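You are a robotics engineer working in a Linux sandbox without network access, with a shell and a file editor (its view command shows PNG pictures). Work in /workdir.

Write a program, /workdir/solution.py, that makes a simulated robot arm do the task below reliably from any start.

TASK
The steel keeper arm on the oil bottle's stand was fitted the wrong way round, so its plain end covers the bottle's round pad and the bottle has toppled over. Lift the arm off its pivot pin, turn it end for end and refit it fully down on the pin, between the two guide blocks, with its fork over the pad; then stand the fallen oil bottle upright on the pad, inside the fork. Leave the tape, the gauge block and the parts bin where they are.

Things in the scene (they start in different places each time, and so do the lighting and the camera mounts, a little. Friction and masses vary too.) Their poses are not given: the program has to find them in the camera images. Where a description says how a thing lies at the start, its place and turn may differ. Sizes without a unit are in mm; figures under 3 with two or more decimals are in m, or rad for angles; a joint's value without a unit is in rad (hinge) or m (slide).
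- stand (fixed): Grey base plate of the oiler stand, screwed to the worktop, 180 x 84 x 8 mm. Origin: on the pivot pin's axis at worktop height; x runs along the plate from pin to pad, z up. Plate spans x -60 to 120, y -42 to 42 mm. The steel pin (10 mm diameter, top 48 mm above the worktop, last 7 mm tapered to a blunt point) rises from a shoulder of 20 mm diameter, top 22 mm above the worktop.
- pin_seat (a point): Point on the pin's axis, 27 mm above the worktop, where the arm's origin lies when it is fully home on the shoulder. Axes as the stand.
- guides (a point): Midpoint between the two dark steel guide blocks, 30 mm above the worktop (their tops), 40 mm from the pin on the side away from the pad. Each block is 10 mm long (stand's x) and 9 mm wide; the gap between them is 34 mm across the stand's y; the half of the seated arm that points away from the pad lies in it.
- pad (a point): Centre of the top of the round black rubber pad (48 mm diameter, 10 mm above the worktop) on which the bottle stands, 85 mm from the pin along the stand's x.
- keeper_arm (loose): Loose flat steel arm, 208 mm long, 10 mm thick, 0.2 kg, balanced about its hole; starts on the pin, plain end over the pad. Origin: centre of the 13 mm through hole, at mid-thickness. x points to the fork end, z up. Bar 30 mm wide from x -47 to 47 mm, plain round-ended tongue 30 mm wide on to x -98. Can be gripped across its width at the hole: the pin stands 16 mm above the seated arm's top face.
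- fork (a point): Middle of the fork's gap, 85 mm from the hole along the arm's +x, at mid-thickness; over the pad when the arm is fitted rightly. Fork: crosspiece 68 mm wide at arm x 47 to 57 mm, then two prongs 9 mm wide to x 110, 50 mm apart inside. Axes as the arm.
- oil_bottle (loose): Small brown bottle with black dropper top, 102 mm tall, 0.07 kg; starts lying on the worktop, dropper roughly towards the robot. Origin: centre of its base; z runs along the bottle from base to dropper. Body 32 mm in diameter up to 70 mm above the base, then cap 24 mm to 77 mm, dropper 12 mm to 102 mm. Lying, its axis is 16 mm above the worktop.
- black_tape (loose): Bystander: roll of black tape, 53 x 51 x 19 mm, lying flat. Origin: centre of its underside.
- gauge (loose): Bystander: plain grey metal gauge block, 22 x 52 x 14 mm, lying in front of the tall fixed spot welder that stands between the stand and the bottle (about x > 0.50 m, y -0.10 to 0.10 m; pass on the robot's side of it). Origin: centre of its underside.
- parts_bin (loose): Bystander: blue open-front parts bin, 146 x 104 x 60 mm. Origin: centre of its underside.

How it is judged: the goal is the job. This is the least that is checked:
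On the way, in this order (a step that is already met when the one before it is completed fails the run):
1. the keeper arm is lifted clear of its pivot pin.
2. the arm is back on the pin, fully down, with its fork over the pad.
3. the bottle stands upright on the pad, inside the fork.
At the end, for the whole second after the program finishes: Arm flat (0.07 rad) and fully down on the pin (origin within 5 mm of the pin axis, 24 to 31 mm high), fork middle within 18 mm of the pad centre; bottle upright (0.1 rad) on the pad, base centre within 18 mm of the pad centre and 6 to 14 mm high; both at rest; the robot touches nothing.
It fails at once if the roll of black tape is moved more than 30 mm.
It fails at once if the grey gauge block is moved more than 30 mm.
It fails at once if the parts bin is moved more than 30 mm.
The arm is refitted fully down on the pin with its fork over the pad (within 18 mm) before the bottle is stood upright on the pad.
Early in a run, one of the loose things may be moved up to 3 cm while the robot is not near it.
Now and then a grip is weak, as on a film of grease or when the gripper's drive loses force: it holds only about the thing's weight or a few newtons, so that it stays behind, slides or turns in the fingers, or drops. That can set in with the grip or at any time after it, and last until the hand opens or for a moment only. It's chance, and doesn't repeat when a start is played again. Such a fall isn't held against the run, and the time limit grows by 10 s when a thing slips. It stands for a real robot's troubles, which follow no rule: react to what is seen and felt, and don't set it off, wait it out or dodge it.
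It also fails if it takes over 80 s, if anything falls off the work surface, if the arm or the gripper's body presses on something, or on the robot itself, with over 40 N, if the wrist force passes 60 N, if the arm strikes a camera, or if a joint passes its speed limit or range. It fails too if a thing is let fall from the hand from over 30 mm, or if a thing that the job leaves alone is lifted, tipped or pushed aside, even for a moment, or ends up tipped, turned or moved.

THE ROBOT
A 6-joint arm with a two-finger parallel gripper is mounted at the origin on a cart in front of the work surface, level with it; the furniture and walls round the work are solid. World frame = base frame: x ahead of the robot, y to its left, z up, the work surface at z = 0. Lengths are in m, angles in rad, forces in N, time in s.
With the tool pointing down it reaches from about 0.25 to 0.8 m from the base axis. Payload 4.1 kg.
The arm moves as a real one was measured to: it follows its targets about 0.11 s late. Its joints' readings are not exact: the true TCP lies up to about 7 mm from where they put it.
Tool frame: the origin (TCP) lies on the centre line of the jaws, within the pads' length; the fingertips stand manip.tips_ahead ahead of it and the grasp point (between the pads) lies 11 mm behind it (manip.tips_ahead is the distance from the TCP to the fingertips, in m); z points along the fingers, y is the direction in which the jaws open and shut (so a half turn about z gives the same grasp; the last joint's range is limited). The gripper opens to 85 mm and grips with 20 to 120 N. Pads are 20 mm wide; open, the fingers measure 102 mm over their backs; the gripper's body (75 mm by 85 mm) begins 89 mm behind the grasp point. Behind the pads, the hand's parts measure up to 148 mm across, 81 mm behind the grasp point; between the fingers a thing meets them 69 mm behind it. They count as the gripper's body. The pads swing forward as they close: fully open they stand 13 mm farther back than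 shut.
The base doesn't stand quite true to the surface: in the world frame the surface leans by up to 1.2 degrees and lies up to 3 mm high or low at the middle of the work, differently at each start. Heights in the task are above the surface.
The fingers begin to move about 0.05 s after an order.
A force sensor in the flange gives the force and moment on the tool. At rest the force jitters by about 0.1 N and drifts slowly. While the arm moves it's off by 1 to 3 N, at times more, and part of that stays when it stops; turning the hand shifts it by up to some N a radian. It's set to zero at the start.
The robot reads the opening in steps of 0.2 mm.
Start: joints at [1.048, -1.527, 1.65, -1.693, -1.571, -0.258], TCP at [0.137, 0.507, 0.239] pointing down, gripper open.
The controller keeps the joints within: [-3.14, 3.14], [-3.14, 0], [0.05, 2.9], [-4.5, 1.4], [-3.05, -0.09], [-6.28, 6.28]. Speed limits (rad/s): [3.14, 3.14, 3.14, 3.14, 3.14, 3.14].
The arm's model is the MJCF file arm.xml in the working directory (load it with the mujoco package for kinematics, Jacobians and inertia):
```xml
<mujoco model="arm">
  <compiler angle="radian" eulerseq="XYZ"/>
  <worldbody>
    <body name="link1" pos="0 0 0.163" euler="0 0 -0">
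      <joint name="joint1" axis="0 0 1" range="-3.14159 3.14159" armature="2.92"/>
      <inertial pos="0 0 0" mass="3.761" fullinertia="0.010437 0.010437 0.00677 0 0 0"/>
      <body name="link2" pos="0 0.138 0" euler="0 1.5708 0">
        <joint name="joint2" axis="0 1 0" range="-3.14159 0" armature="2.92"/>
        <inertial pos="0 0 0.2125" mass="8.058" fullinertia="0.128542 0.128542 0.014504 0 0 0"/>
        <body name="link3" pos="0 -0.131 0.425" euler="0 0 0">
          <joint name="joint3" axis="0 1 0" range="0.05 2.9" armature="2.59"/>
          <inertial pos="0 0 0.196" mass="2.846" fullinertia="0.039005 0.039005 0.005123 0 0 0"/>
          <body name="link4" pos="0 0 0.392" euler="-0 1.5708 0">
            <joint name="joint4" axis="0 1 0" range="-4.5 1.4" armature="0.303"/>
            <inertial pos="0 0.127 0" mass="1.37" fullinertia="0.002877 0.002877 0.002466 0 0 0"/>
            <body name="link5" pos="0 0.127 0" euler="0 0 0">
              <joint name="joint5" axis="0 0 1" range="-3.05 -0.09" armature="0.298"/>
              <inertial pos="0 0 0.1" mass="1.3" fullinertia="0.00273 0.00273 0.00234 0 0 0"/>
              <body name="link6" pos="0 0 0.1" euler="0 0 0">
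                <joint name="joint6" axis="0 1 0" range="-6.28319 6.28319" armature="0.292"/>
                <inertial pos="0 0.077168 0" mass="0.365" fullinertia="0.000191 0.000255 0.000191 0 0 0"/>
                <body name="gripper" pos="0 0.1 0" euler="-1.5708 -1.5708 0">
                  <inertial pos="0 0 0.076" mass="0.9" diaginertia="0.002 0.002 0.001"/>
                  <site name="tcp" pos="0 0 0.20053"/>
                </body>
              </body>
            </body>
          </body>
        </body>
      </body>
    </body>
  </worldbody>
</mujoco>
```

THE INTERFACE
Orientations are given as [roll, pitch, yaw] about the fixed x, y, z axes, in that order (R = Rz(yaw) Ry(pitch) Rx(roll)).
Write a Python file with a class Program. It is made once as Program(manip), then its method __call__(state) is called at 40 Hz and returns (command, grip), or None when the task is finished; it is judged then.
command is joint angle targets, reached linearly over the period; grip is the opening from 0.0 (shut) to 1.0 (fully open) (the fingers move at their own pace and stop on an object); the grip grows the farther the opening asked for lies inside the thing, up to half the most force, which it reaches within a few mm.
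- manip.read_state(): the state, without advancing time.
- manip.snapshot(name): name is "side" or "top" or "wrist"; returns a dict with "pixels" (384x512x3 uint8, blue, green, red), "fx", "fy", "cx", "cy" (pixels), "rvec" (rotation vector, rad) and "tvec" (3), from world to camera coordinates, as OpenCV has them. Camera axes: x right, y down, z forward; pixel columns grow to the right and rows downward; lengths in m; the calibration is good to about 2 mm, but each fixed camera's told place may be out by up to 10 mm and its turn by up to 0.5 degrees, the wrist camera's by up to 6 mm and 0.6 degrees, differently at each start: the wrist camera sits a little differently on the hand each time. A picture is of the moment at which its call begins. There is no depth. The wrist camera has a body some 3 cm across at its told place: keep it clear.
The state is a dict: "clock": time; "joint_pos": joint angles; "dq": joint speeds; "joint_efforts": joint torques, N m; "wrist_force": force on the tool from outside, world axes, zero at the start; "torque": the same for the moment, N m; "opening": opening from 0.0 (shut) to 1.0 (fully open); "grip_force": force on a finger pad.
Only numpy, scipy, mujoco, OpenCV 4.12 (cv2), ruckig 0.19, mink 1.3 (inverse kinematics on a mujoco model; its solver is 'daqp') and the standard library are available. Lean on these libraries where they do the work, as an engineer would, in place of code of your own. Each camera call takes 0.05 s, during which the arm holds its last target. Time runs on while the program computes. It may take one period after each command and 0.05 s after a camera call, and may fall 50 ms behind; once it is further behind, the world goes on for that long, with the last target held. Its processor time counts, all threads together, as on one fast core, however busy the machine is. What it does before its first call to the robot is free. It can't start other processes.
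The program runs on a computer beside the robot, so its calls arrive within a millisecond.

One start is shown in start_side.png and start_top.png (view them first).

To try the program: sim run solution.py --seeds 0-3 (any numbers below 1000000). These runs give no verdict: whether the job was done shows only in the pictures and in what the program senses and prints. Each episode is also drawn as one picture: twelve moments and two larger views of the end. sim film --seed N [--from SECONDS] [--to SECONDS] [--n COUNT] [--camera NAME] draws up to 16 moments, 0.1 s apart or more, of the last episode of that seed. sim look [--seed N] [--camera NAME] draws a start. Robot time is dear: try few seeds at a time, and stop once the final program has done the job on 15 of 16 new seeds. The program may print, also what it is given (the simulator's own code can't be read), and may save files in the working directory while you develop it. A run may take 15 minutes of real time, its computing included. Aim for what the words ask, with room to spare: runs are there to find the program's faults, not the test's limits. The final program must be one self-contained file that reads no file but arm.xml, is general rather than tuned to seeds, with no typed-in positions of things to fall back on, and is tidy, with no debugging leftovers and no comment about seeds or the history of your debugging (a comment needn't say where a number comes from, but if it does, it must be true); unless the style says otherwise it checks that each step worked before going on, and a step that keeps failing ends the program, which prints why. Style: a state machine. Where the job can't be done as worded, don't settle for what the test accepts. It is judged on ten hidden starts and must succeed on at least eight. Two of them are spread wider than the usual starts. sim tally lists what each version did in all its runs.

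View /workdir/start_side.png

View /workdir/start_top.png

```bash
cd /workdir; ls -la; cat arm.xml | head -5; sim --help; sim run --help; sim look --help; sim film --help; nproc; python -V
```

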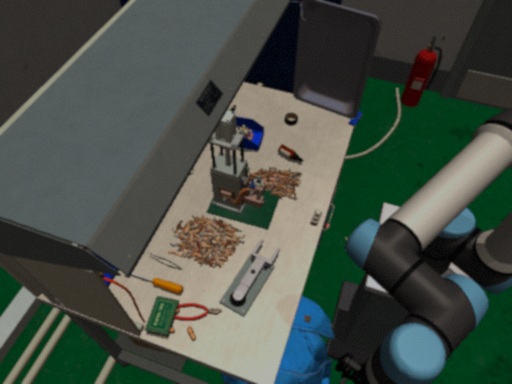

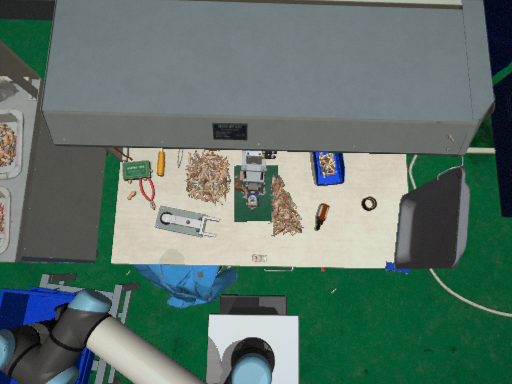

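```text
total 616
drwxr-xr-x  3 agent agent   4096 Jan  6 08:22 .
drwxr-xr-x 23 root  root    4096 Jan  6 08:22 ..
-rw-r--r--  1 agent agent   1909 Jan  1  1970 arm.xml
drwxr-xr-x  2 agent agent   4096 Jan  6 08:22 pics
-rw-r--r--  1 agent agent 307226 Jan  1  1970 start_side.png
-rw-r--r--  1 agent agent 299728 Jan  1  1970 start_top.png
<mujoco model="arm">
  <compiler angle="radian" eulerseq="XYZ"/>
  <worldbody>
    <body name="link1" pos="0 0 0.163" euler="0 0 -0">
      <joint name="joint1" axis="0 0 1" range="-3.14159 3.14159" armature="2.92"/>
usage: sim [-h] {run,look,film,tally} ...

positional arguments:
  {run,look,film,tally}

options:
  -h, --help            show this help message and exit
usage: sim run [-h] [--seeds SEEDS] [--film] program

positional arguments:
  program

options:
  -h, --help     show this help message and exit
  --seeds SEEDS
  --film
usage: sim look [-h] [--seed SEED] [--camera CAMERA]

options:
  -h, --help       show this help message and exit
  --seed SEED
  --camera CAMERA
usage: sim film [-h] [--seed SEED] [--from START] [--to STOP] [--n N]
                [--camera CAMERA]

options:
  -h, --help       show this help message and exit
  --seed SEED
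  --from START
  --to STOP
  --n N
  --camera CAMERA
4
Python 3.13.15
```

```bash
cd /workdir; for s in 0 1 2 3 4 5; do sim look --seed $s --camera top; done; sim look --seed 0 --camera wrist; sim look --seed 0; ls pics; sim tally
```

```text
picture: /workdir/pics/look_1.png
picture: /workdir/pics/look_2.png
picture: /workdir/pics/look_3.png
picture: /workdir/pics/look_4.png
picture: /workdir/pics/look_5.png
picture: /workdir/pics/look_6.png
picture: /workdir/pics/look_7.png
picture: /workdir/pics/look_8.png
look_1.png
look_2.png
look_3.png
look_4.png
look_5.png
look_6.png
look_7.png
look_8.png
no runs yet
```

```bash
cd /workdir; python -c "
import cv2,numpy as np
ims=[cv2.imread(f'pics/look_{i}.png') for i in range(1,9)]
print([i.shape for i in ims])
c=[cv2.resize(i[110:300,90:450],None,fx=2.4,fy=2.4,interpolation=cv2.INTER_CUBIC) for i in ims[:6]]
cv2.imwrite('m.png',np.vstack([np.hstack(c[i:i+2]) for i in (0,2,4)]))
"
```

View /workdir/m.png

View /workdir/pics/look_7.png

```text
[(384, 512, 3), (384, 512, 3), (384, 512, 3), (384, 512, 3), (384, 512, 3), (384, 512, 3), (384, 512, 3), (384, 512, 3)]
```

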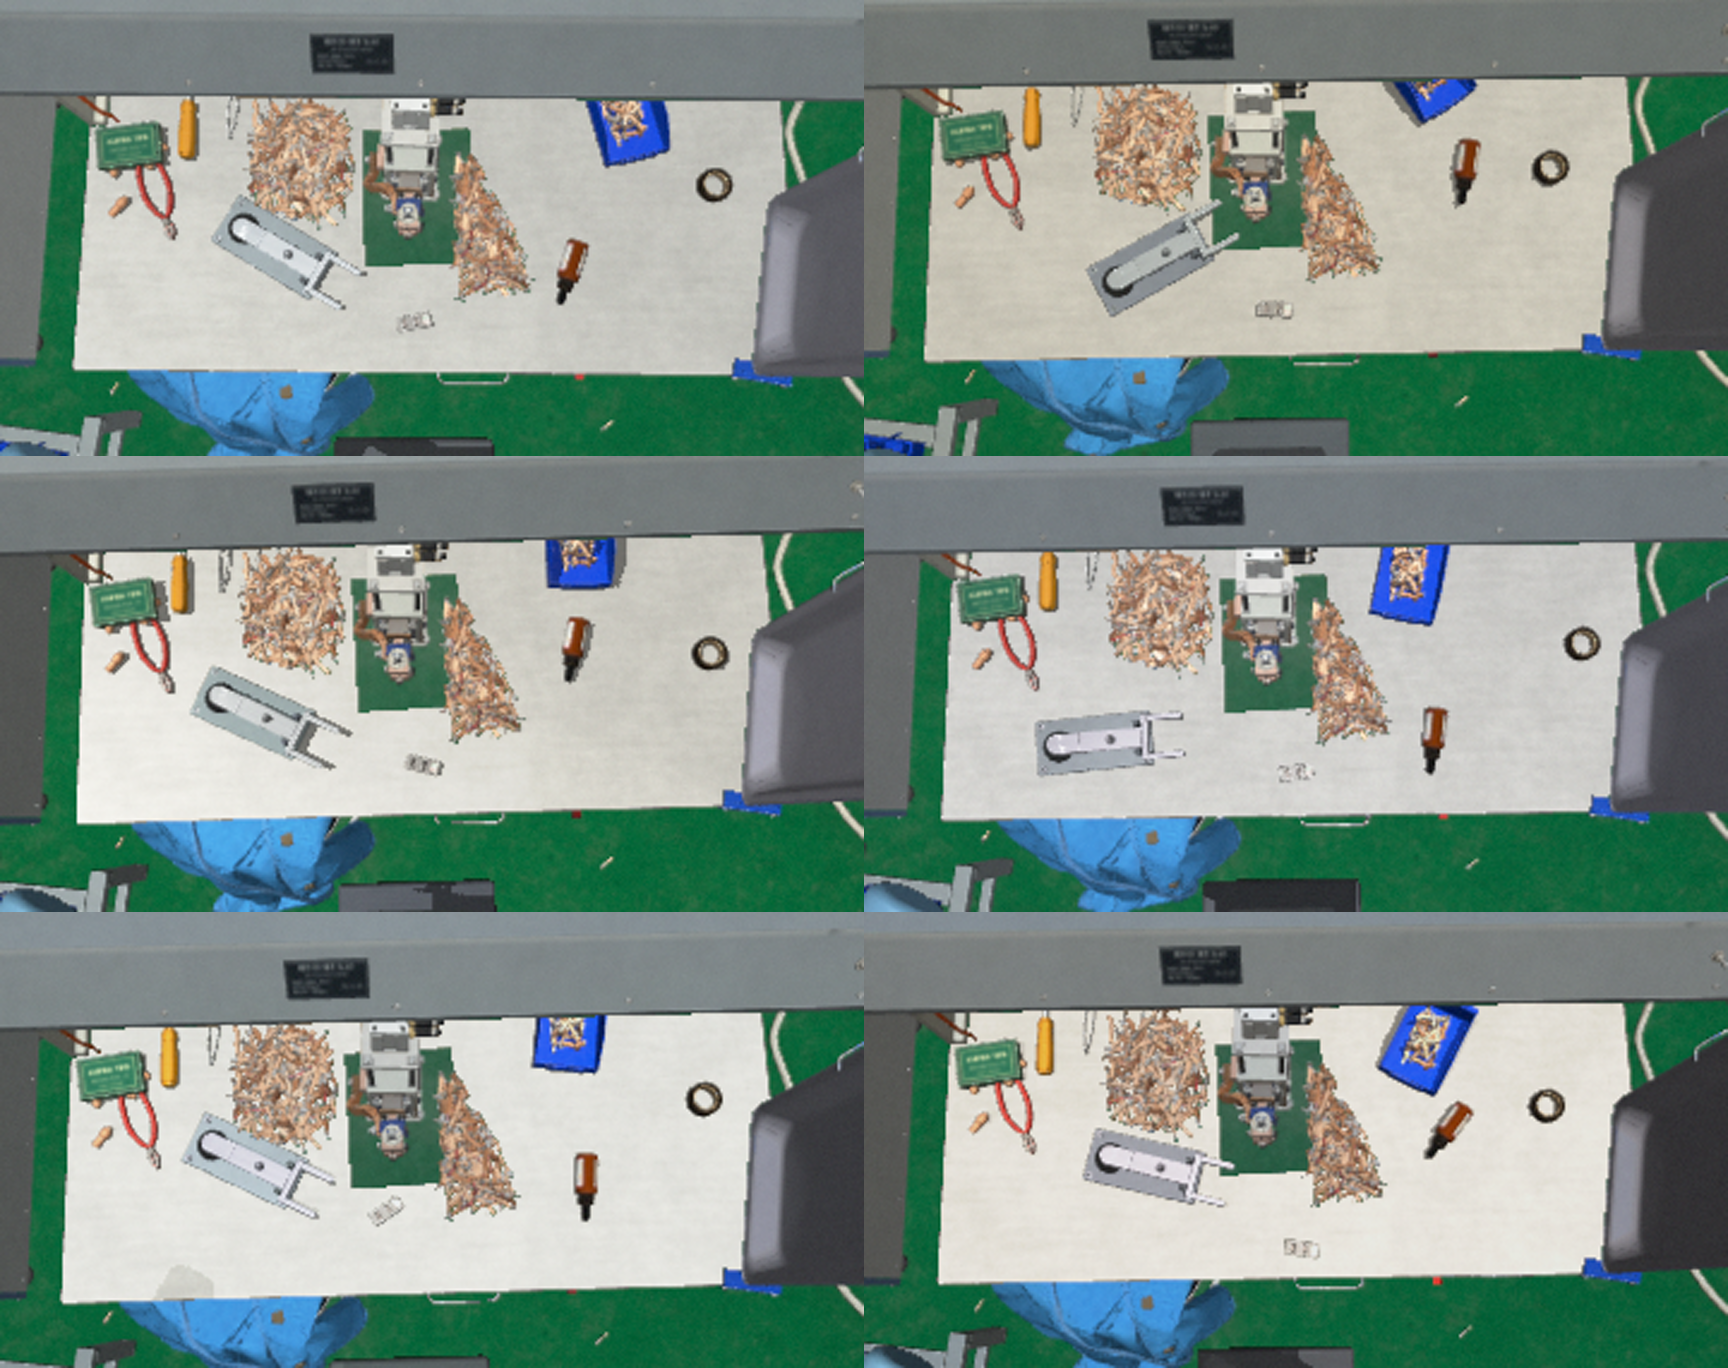

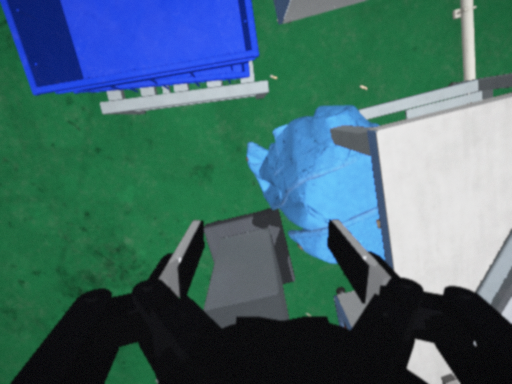

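```bash
cd /workdir; mkdir -p dev data; cat > dev/probe0.py <<'E'
import pickle, time
class Program:
    def __init__(s, manip):
        s.m=manip
    def __call__(s, st):
        d={n:s.m.snapshot(n) for n in ('top','side','wrist')}
        d['state']=st
        print(s.m.tips_ahead, st, [a for a in dir(s.m) if not a.startswith('_')])
        pickle.dump(d,open('/workdir/data/p0.pkl','wb'))
        return None
E
sim run dev/probe0.py --seeds 1
cat > dev/a.py <<'E'
import pickle,cv2,numpy as np,mujoco
np.set_printoptions(precision=4,suppress=True)
d=pickle.load(open('data/p0.pkl','rb'))
m=mujoco.MjModel.from_xml_path('arm.xml');D=mujoco.MjData(m);D.qpos[:]=d['state']['joint_pos'];mujoco.mj_kinematics(m,D)
p=D.site_xpos[0];Rt=D.site_xmat[0].reshape(3,3);print(p,Rt)
for n in ('top','side','wrist'):
    c=d[n];R=cv2.Rodrigues(np.array(c['rvec']))[0];C=-R.T@np.array(c['tvec'])
    print(n,c['fx'],c['fy'],c['cx'],c['cy'],C,'\n',R.T)
    cv2.imwrite(n+'.png',cv2.resize(c['pixels'],None,fx=3,fy=3,interpolation=cv2.INTER_CUBIC))
print(Rt.T@(C-p),Rt.T@R.T)
E
python dev/a.py
```

```text
seed 1: ran (1.45 s)
  peaks (forces smoothed over 0.04 s; joint_speed as a share of its limit): {'wrist_N': 0.03, 'joint_speed': 0.0}
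  printed:
    0.008 {'clock': 0.0, 'joint_pos': array([ 1.0479  , -1.527096,  1.649604, -1.6932  , -1.5708  , -0.258096]), 'dq': array([-7.06848674e-05,  4.29952407e-04, -1.39143910e-03,  1.65769565e-05,
            2.15404510e-03,  1.05551925e-03]), 'joint_efforts': array([-4.96152083e-01, -2.46380205e+01, -2.29548838e+01, -2.52596039e+00,
           -1.73489808e-02,  1.21886585e-02]), 'wrist_force': array([0., 0., 0.]), 'torque': array([0.00527821, 0.0035186 , 0.00198889]), 'grip_force': 0.0, 'opening': 0.9992740046838406} ['MotionError', 'read_state', 'snapshot', 'tips_ahead']
1 run
[0.1374 0.5067 0.2391] [[ 0.2617  0.9651 -0.    ]
 [ 0.9651 -0.2617 -0.0001]
 [-0.0001 -0.     -1.    ]]
top 365.18563260286584 365.18563260286584 261.6539167615737 199.65362701962445 [0.3522 0.0012 1.3441] 
 [[-0.0189 -0.9915  0.1284]
 [-0.9998  0.0184 -0.0051]
 [ 0.0027 -0.1285 -0.9917]]
side 409.8948041128995 409.8948041128995 256.7139273554246 194.47140636546018 [0.3275 0.7341 1.1386] 
 [[-0.9609 -0.2323  0.1509]
 [-0.2766  0.7769 -0.5655]
 [ 0.0141 -0.5852 -0.8108]]
wrist 270.0637422121224 270.0637422121224 252.50685973065032 187.67368703329726 [0.1489 0.5768 0.4187] 
 [[ 0.9651 -0.2545 -0.0616]
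 [-0.2619 -0.9376 -0.2289]
 [ 0.0005  0.2371 -0.9715]]
[ 0.0707 -0.0073 -0.1795] [[-0.0002 -0.9715 -0.237 ]
 [ 1.     -0.0003  0.0005]
 [-0.0005 -0.237   0.9715]]
```

View /workdir/top.png

View /workdir/side.png

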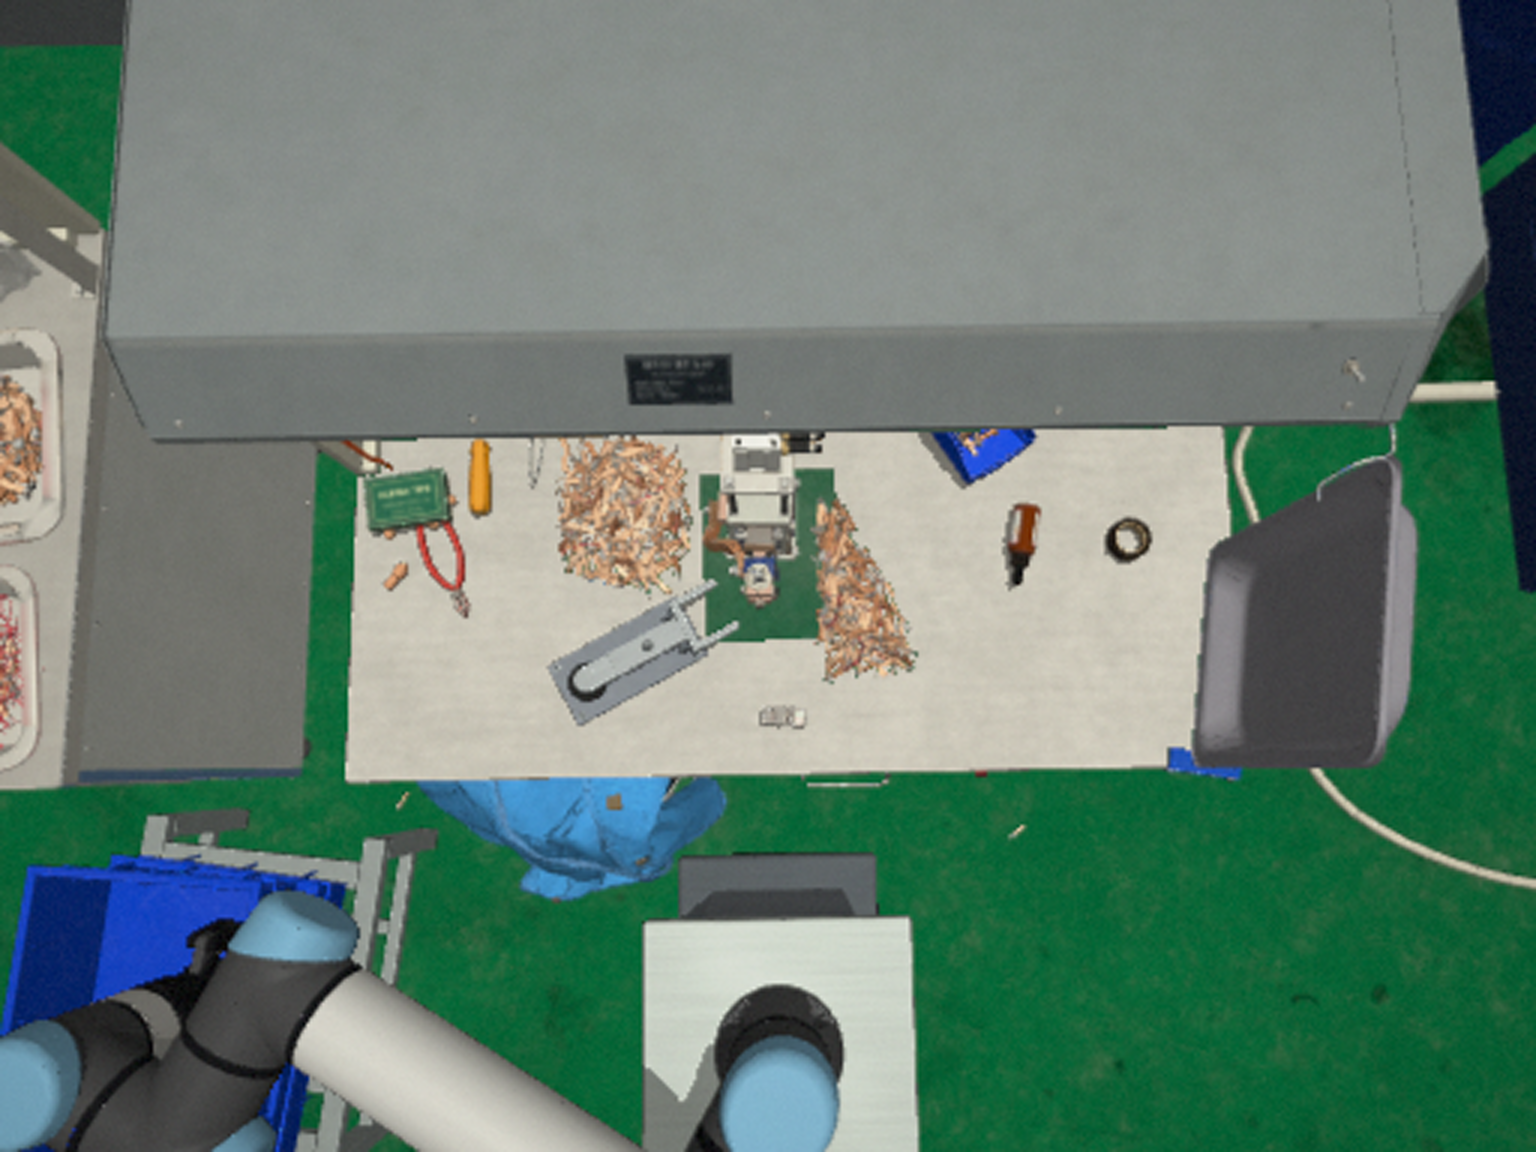

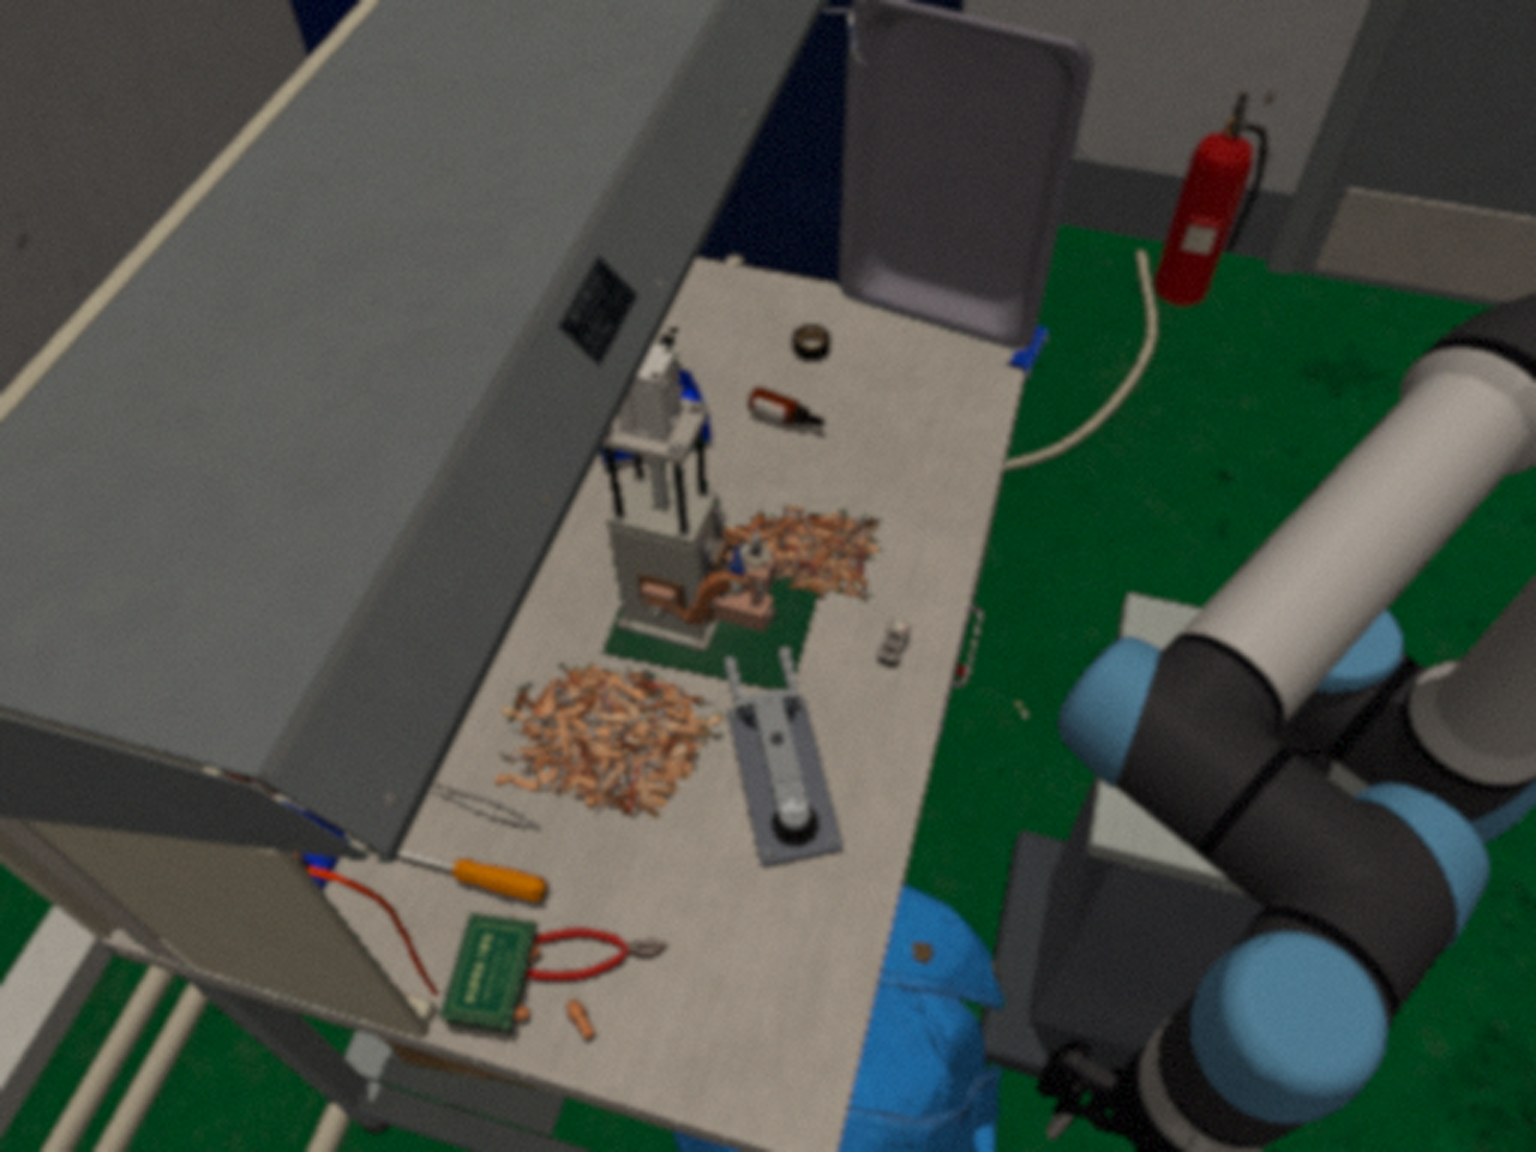

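```bash
cd /workdir; cat > dev/a.py <<'E'
import pickle,cv2,numpy as np
np.set_printoptions(precision=3,suppress=True)
d=pickle.load(open('data/p0.pkl','rb'))
def ray(n,u,v):
    c=d[n];R=cv2.Rodrigues(np.array(c['rvec']))[0];C=-R.T@np.array(c['tvec'])
    u=(u+.5)/3-.5;v=(v+.5)/3-.5
    r=R.T@np.array([(u-c['cx'])/c['fx'],(v-c['cy'])/c['fy'],1]);return C,r/np.linalg.norm(r)
def tri(a,b):
    A=0;B=0
    for C,r in (ray('top',*a),ray('side',*b)):
        P=np.eye(3)-np.outer(r,r);A=A+P;B=B+P@C
    return np.linalg.solve(A,B)
def pl(a,z=0):
    C,r=ray('top',*a);return C+r*(z-C[2])/r[2]
print('hood low L',tri((153,440),(388,858)),'up L',tri((108,340),(262,780)),'plate',tri((678,378),(598,310)))
print('welder head',tri((760,580),(755,550)),'top',tri((757,440),(658,358)))
print('tray',tri((1392,460),(860,5)),tri((1380,760),(1088,50)),pl((1195,760)),pl((1212,550)))
print('pin',tri((648,646),(777,738)),'pad',pl((588,682),.01),'bottle',pl((1024,528),.016),'tape',pl((1128,540)),'gauge',pl((782,716)))
print('table',pl((347,780)),pl((1170,768)),pl((1225,430)),'bin',pl((967,487),.03))
print('piles',[pl(p) for p in ((560,570),(690,570),(640,592),(825,680),(915,665),(835,500))])
print('pliers',pl((462,612)))
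E
python dev/a.py
```

```text
hood low L [0.61  0.516 0.465] up L [0.669 0.515 0.531] plate [0.643 0.08  0.501]
welder head [0.531 0.023 0.171] top [0.62  0.019 0.401]
tray [ 0.58  -0.523  0.433] [ 0.331 -0.482  0.449] [ 0.321 -0.499  0.   ] [ 0.579 -0.538  0.   ]
pin [0.469 0.158 0.055] pad [0.429 0.237 0.01 ] bottle [ 0.608 -0.301  0.016] tape [ 0.594 -0.434  0.   ] gauge [0.384 0.002 0.   ]
table [0.316 0.529 0.   ] [ 0.312 -0.468  0.   ] [ 0.733 -0.565  0.   ] bin [ 0.658 -0.23   0.03 ]
piles [array([0.569, 0.274, 0.   ]), array([0.566, 0.113, 0.   ]), array([0.54 , 0.175, 0.   ]), array([ 0.426, -0.052,  0.   ]), array([ 0.443, -0.163,  0.   ]), array([ 0.651, -0.07 ,  0.   ])]
pliers [0.519 0.394 0.   ]
```

```bash
cd /workdir; cat > dev/probe1.py <<'E'
import pickle, time, numpy as np, mujoco, mink, cv2
from scipy.spatial.transform import Rotation as Ro
def pose(p,yaw,tilt=0):
    T=np.eye(4);T[:3,:3]=(Ro.from_euler('z',yaw)*Ro.from_euler('y',-tilt)*Ro.from_euler('x',np.pi)).as_matrix();T[:3,3]=p;return T
class Program:
    def __init__(s, manip):
        s.m=manip; s.M=mujoco.MjModel.from_xml_path('arm.xml'); s.c=mink.Configuration(s.M)
        s.t=mink.FrameTask('tcp','site',1.,.3); s.g=None; s.grip=1.; s.log=[]; s.views={}
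    def fk(s,q):
        s.c.update(np.array(q)); return s.c.get_transform_frame_to_world('tcp','site').as_matrix()
    def ik(s,T,q):
        s.c.update(np.array(q)); s.t.set_target(mink.SE3.from_matrix(T))
        for i in range(10):
            v=mink.solve_ik(s.c,[s.t],1.,'daqp',1e-8); s.c.integrate_inplace(v,1.)
            if np.abs(v).max()<1e-5: break
        return s.c.q
    def line(s,T,dur,stop=None):
        A=s.fk(s.q); rv=Ro.from_matrix(T[:3,:3]@A[:3,:3].T).as_rotvec(); n=int(dur*40)
        for i in range(1,n+1):
            u=i/n
            if stop is None: u=u**3*(10-15*u+6*u*u)
            elif stop(): return
            B=np.eye(4);B[:3,:3]=Ro.from_rotvec(rv*u).as_matrix()@A[:3,:3];B[:3,3]=A[:3,3]+(T[:3,3]-A[:3,3])*u
            s.q=s.ik(B,s.q); yield
    def wait(s,t):
        for i in range(int(t*40)): yield
    def snap(s,n):
        yield from s.wait(.35)
        st=s.m.read_state(); v=s.m.snapshot('wrist'); v['state']=st; v['T']=s.fk(st['joint_pos']); s.views[n]=v
    def run(s):
        pin=np.array([.469,.161,0]); y=np.arctan2(.237-.161,.429-.469); Z=np.array([0,0,1.])
        yield from s.line(pose(pin+.11*Z,y),2); yield from s.snap('a')
        yield from s.line(pose(pin+.11*Z,y+np.pi/2),1.2); yield from s.snap('b')
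        yield from s.line(pose(pin+.09*Z,y+np.pi/2,-.5),1.2); yield from s.snap('b2')
        yield from s.line(pose(pin+.11*Z,y+np.pi),1.4); yield from s.snap('c')
        s.grip=.6
        yield from s.line(pose(pin+.05*Z,y+np.pi),1); yield from s.snap('d')
        yield from s.line(pose(pin+.09*Z,y+np.pi),.7)
        s.grip=0
        yield from s.line(pose([.36,.25,.09],y+np.pi),1.2)
        yield from s.line(pose([.36,.25,.022],y+np.pi),1.2); yield from s.wait(.3)
        f0=s.st['wrist_force'][2]; print('touch',s.st['clock'])
        yield from s.line(pose([.36,.25,-.005],y+np.pi),2.7,lambda: s.st['wrist_force'][2]-f0>4)
        s.q=np.array(s.st['joint_pos']);print('hit',s.st['clock'],s.fk(s.q)[:3,3]); yield from s.snap('t')
        yield from s.line(pose([.36,.25,.12],y+np.pi),1); s.grip=1
        yield from s.line(pose([.38,.0,.12],2.6),1.6)
        yield from s.line(pose([.42,-.25,.12],0,.4),2.2)
        yield from s.line(pose([.54,-.29,.11],-.15,.5),1.2); yield from s.snap('e')
        yield from s.line(pose([.575,-.295,.06],-.15,.5),1); yield from s.snap('f')
    def __call__(s, st):
        s.st=st
        if s.g is None: s.q=np.array(st['joint_pos']); s.g=s.run()
        try: next(s.g)
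        except StopIteration:
            pickle.dump((s.views,s.log),open('/workdir/data/p1.pkl','wb')); return None
        s.log.append((st,s.q.copy(),s.grip))
        return s.q,s.grip
E
sim run dev/probe1.py --seeds 1
cat > dev/a.py <<'E'
import pickle,cv2,numpy as np,mujoco
np.set_printoptions(precision=4,suppress=True,linewidth=150)
V,L=pickle.load(open('data/p1.pkl','rb'))
for n,c in V.items():
    R=cv2.Rodrigues(np.array(c['rvec']))[0];C=-R.T@np.array(c['tvec']);T=c['T']
    print(n,T[:3,:3].T@(C-T[:3,3]),cv2.Rodrigues(T[:3,:3].T@R.T)[0].ravel(),c['state']['joint_pos'])
ims=[cv2.resize(V[n]['pixels'],None,fx=1.6,fy=1.6,interpolation=cv2.INTER_CUBIC) for n in ('a','b2','c','d','e','f')]
cv2.imwrite('m.png',np.vstack([np.hstack(ims[i:i+2]) for i in (0,2,4)]))
m=mujoco.MjModel.from_xml_path('arm.xml');D=mujoco.MjData(m)
def fk(q): D.qpos[:]=q;mujoco.mj_kinematics(m,D);return D.site_xpos[0].copy()
t=V['t']['state']['clock']
for st,q,g in L:
    if t-.7<st['clock']<t+.1: print(round(st['clock'],3),fk(q),fk(st['joint_pos']),st['wrist_force'],st['opening'],st['grip_force'])
E
python dev/a.py
```

View /workdir/m.png

```text
seed 1: ran (22.6 s)
  peaks (forces smoothed over 0.04 s; joint_speed as a share of its limit): {'wrist_N': 16.56, 'joint_speed': 0.76}
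  printed:
    touch 12.2
    hit 13.1 [0.36000748 0.25000083 0.01404665]
seed 1 drawn, picture: /workdir/pics/film_2_1.png
1 run
a [ 0.0707 -0.0073 -0.1795] [-0.1883 -0.1874  1.5629] [ 0.057  -1.5062  1.9735 -2.0381 -1.5708 -1.9982]
b [ 0.0707 -0.0073 -0.1795] [-0.1883 -0.1875  1.5629] [ 0.057  -1.5062  1.9735 -2.0381 -1.5708 -3.569 ]
b2 [ 0.0707 -0.0073 -0.1795] [-0.1883 -0.1874  1.5628] [-0.1197 -1.6763  2.4464 -2.7633 -1.295  -3.6862]
c [ 0.0707 -0.0073 -0.1795] [-0.1882 -0.1874  1.5628] [ 0.057  -1.5062  1.9735 -2.0381 -1.5708 -5.1398]
d [ 0.0707 -0.0073 -0.1795] [-0.1882 -0.1875  1.5628] [ 0.057  -1.4241  2.0603 -2.207  -1.5708 -5.1398]
t [ 0.0707 -0.0073 -0.1795] [-0.1882 -0.1875  1.5629] [ 0.2963 -1.4885  2.2551 -2.3376 -1.5708 -4.9006]
e [ 0.0707 -0.0073 -0.1795] [-0.1882 -0.1874  1.5628] [-0.8771 -1.4201  2.1025 -2.6407 -1.2465 -0.6629]
f [ 0.0707 -0.0073 -0.1795] [-0.1883 -0.1874  1.5628] [-0.8287 -1.2588  2.0649 -2.779  -1.2651 -0.616 ]
12.775 [0.36  0.25  0.016] [0.36   0.25   0.0173] [-6.2553  4.2638  0.963 ] 0.0 0.0
12.8 [0.36   0.25   0.0157] [0.36  0.25  0.017] [-6.0456  4.2543  0.8794] 0.0 0.0
12.825 [0.36   0.25   0.0155] [0.36   0.25   0.0168] [-6.2035  4.4923  0.874 ] 0.0 0.0
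12.85 [0.36   0.25   0.0152] [0.36   0.25   0.0165] [-5.5906  4.5761  0.9072] 0.0 0.0
12.875 [0.36  0.25  0.015] [0.36   0.25   0.0163] [-5.75    4.4668  0.5271] 0.0 0.0
12.9 [0.36   0.25   0.0147] [0.36  0.25  0.016] [-5.2158  4.5616  0.5725] 0.0 0.0
12.925 [0.36   0.25   0.0145] [0.36   0.25   0.0158] [-5.5218  4.0003  0.7215] 0.0 0.0
12.95 [0.36   0.25   0.0142] [0.36   0.25   0.0155] [-5.8611  4.4439  1.1555] 0.0 0.0
12.975 [0.36  0.25  0.014] [0.36   0.25   0.0153] [-5.3146  3.9686  0.535 ] 0.0 0.0
13.0 [0.36   0.25   0.0137] [0.36  0.25  0.015] [-5.551   3.3871  0.7445] 0.0 0.0
13.025 [0.36   0.25   0.0135] [0.36   0.25   0.0148] [-6.0506  3.9724  0.8975] 0.0 0.0
13.05 [0.36   0.25   0.0132] [0.36   0.25   0.0145] [-5.9817  3.9413  0.9582] 0.0 0.0
13.075 [0.36  0.25  0.013] [0.36   0.25   0.0143] [-5.8649  4.4968  0.77  ] 0.0 0.0
13.1 [0.36  0.25  0.014] [0.36  0.25  0.014] [-7.0478  3.461   7.3365] 0.0 3.9786224610543286
13.125 [0.36  0.25  0.014] [0.3601 0.25   0.0139] [-11.8848   1.9318  19.9947] 0.0 9.61040758760646
13.15 [0.36  0.25  0.014] [0.3602 0.2501 0.014 ] [-13.9456   0.7348  21.0844] 0.0 10.205903722671792
13.175 [0.36  0.25  0.014] [0.3601 0.2501 0.014 ] [-10.8324   1.8855  12.2271] 0.0 5.855512518583055
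13.2 [0.36  0.25  0.014] [0.3601 0.25   0.0141] [-9.0891  2.2266  7.5091] 0.0 3.387861452938523
13.225 [0.36  0.25  0.014] [0.36   0.25   0.0141] [-7.902   2.9355  4.6411] 0.0 2.1265548796509393
13.25 [0.36  0.25  0.014] [0.36   0.25   0.0141] [-7.278   3.266   3.8148] 0.0 1.568362514663022
13.275 [0.36  0.25  0.014] [0.36   0.25   0.0141] [-7.2875  3.2674  3.118 ] 0.0 1.3063251164567191
13.3 [0.36  0.25  0.014] [0.36   0.25   0.0141] [-6.9674  3.7208  3.1473] 0.0 1.160836780036334
13.325 [0.36  0.25  0.014] [0.36   0.25   0.0141] [-6.4795  3.6051  2.5958] 0.0 1.0819890553102596
13.35 [0.36  0.25  0.014] [0.36   0.25   0.0141] [-6.4552  3.818   2.8513] 0.0 1.0585065162013052
13.375 [0.36  0.25  0.014] [0.36   0.25   0.0141] [-6.6221  3.8447  2.7845] 0.0 1.052988895753515
13.4 [0.36  0.25  0.014] [0.36   0.25   0.0141] [-6.6337  3.5411  2.8894] 0.0 1.0534054538584314
13.425 [0.36  0.25  0.014] [0.36   0.25   0.0141] [-6.3767  3.6416  2.3883] 0.0 1.0565487120766193
13.45 [0.36   0.25   0.0141] [0.36   0.25   0.0141] [-6.4575  3.2557  2.6214] 0.0 1.0578280515619554
13.525 [0.36   0.25   0.0142] [0.36   0.25   0.0141] [-6.5234  3.6716  2.5216] 0.0 1.0648661344021093
```

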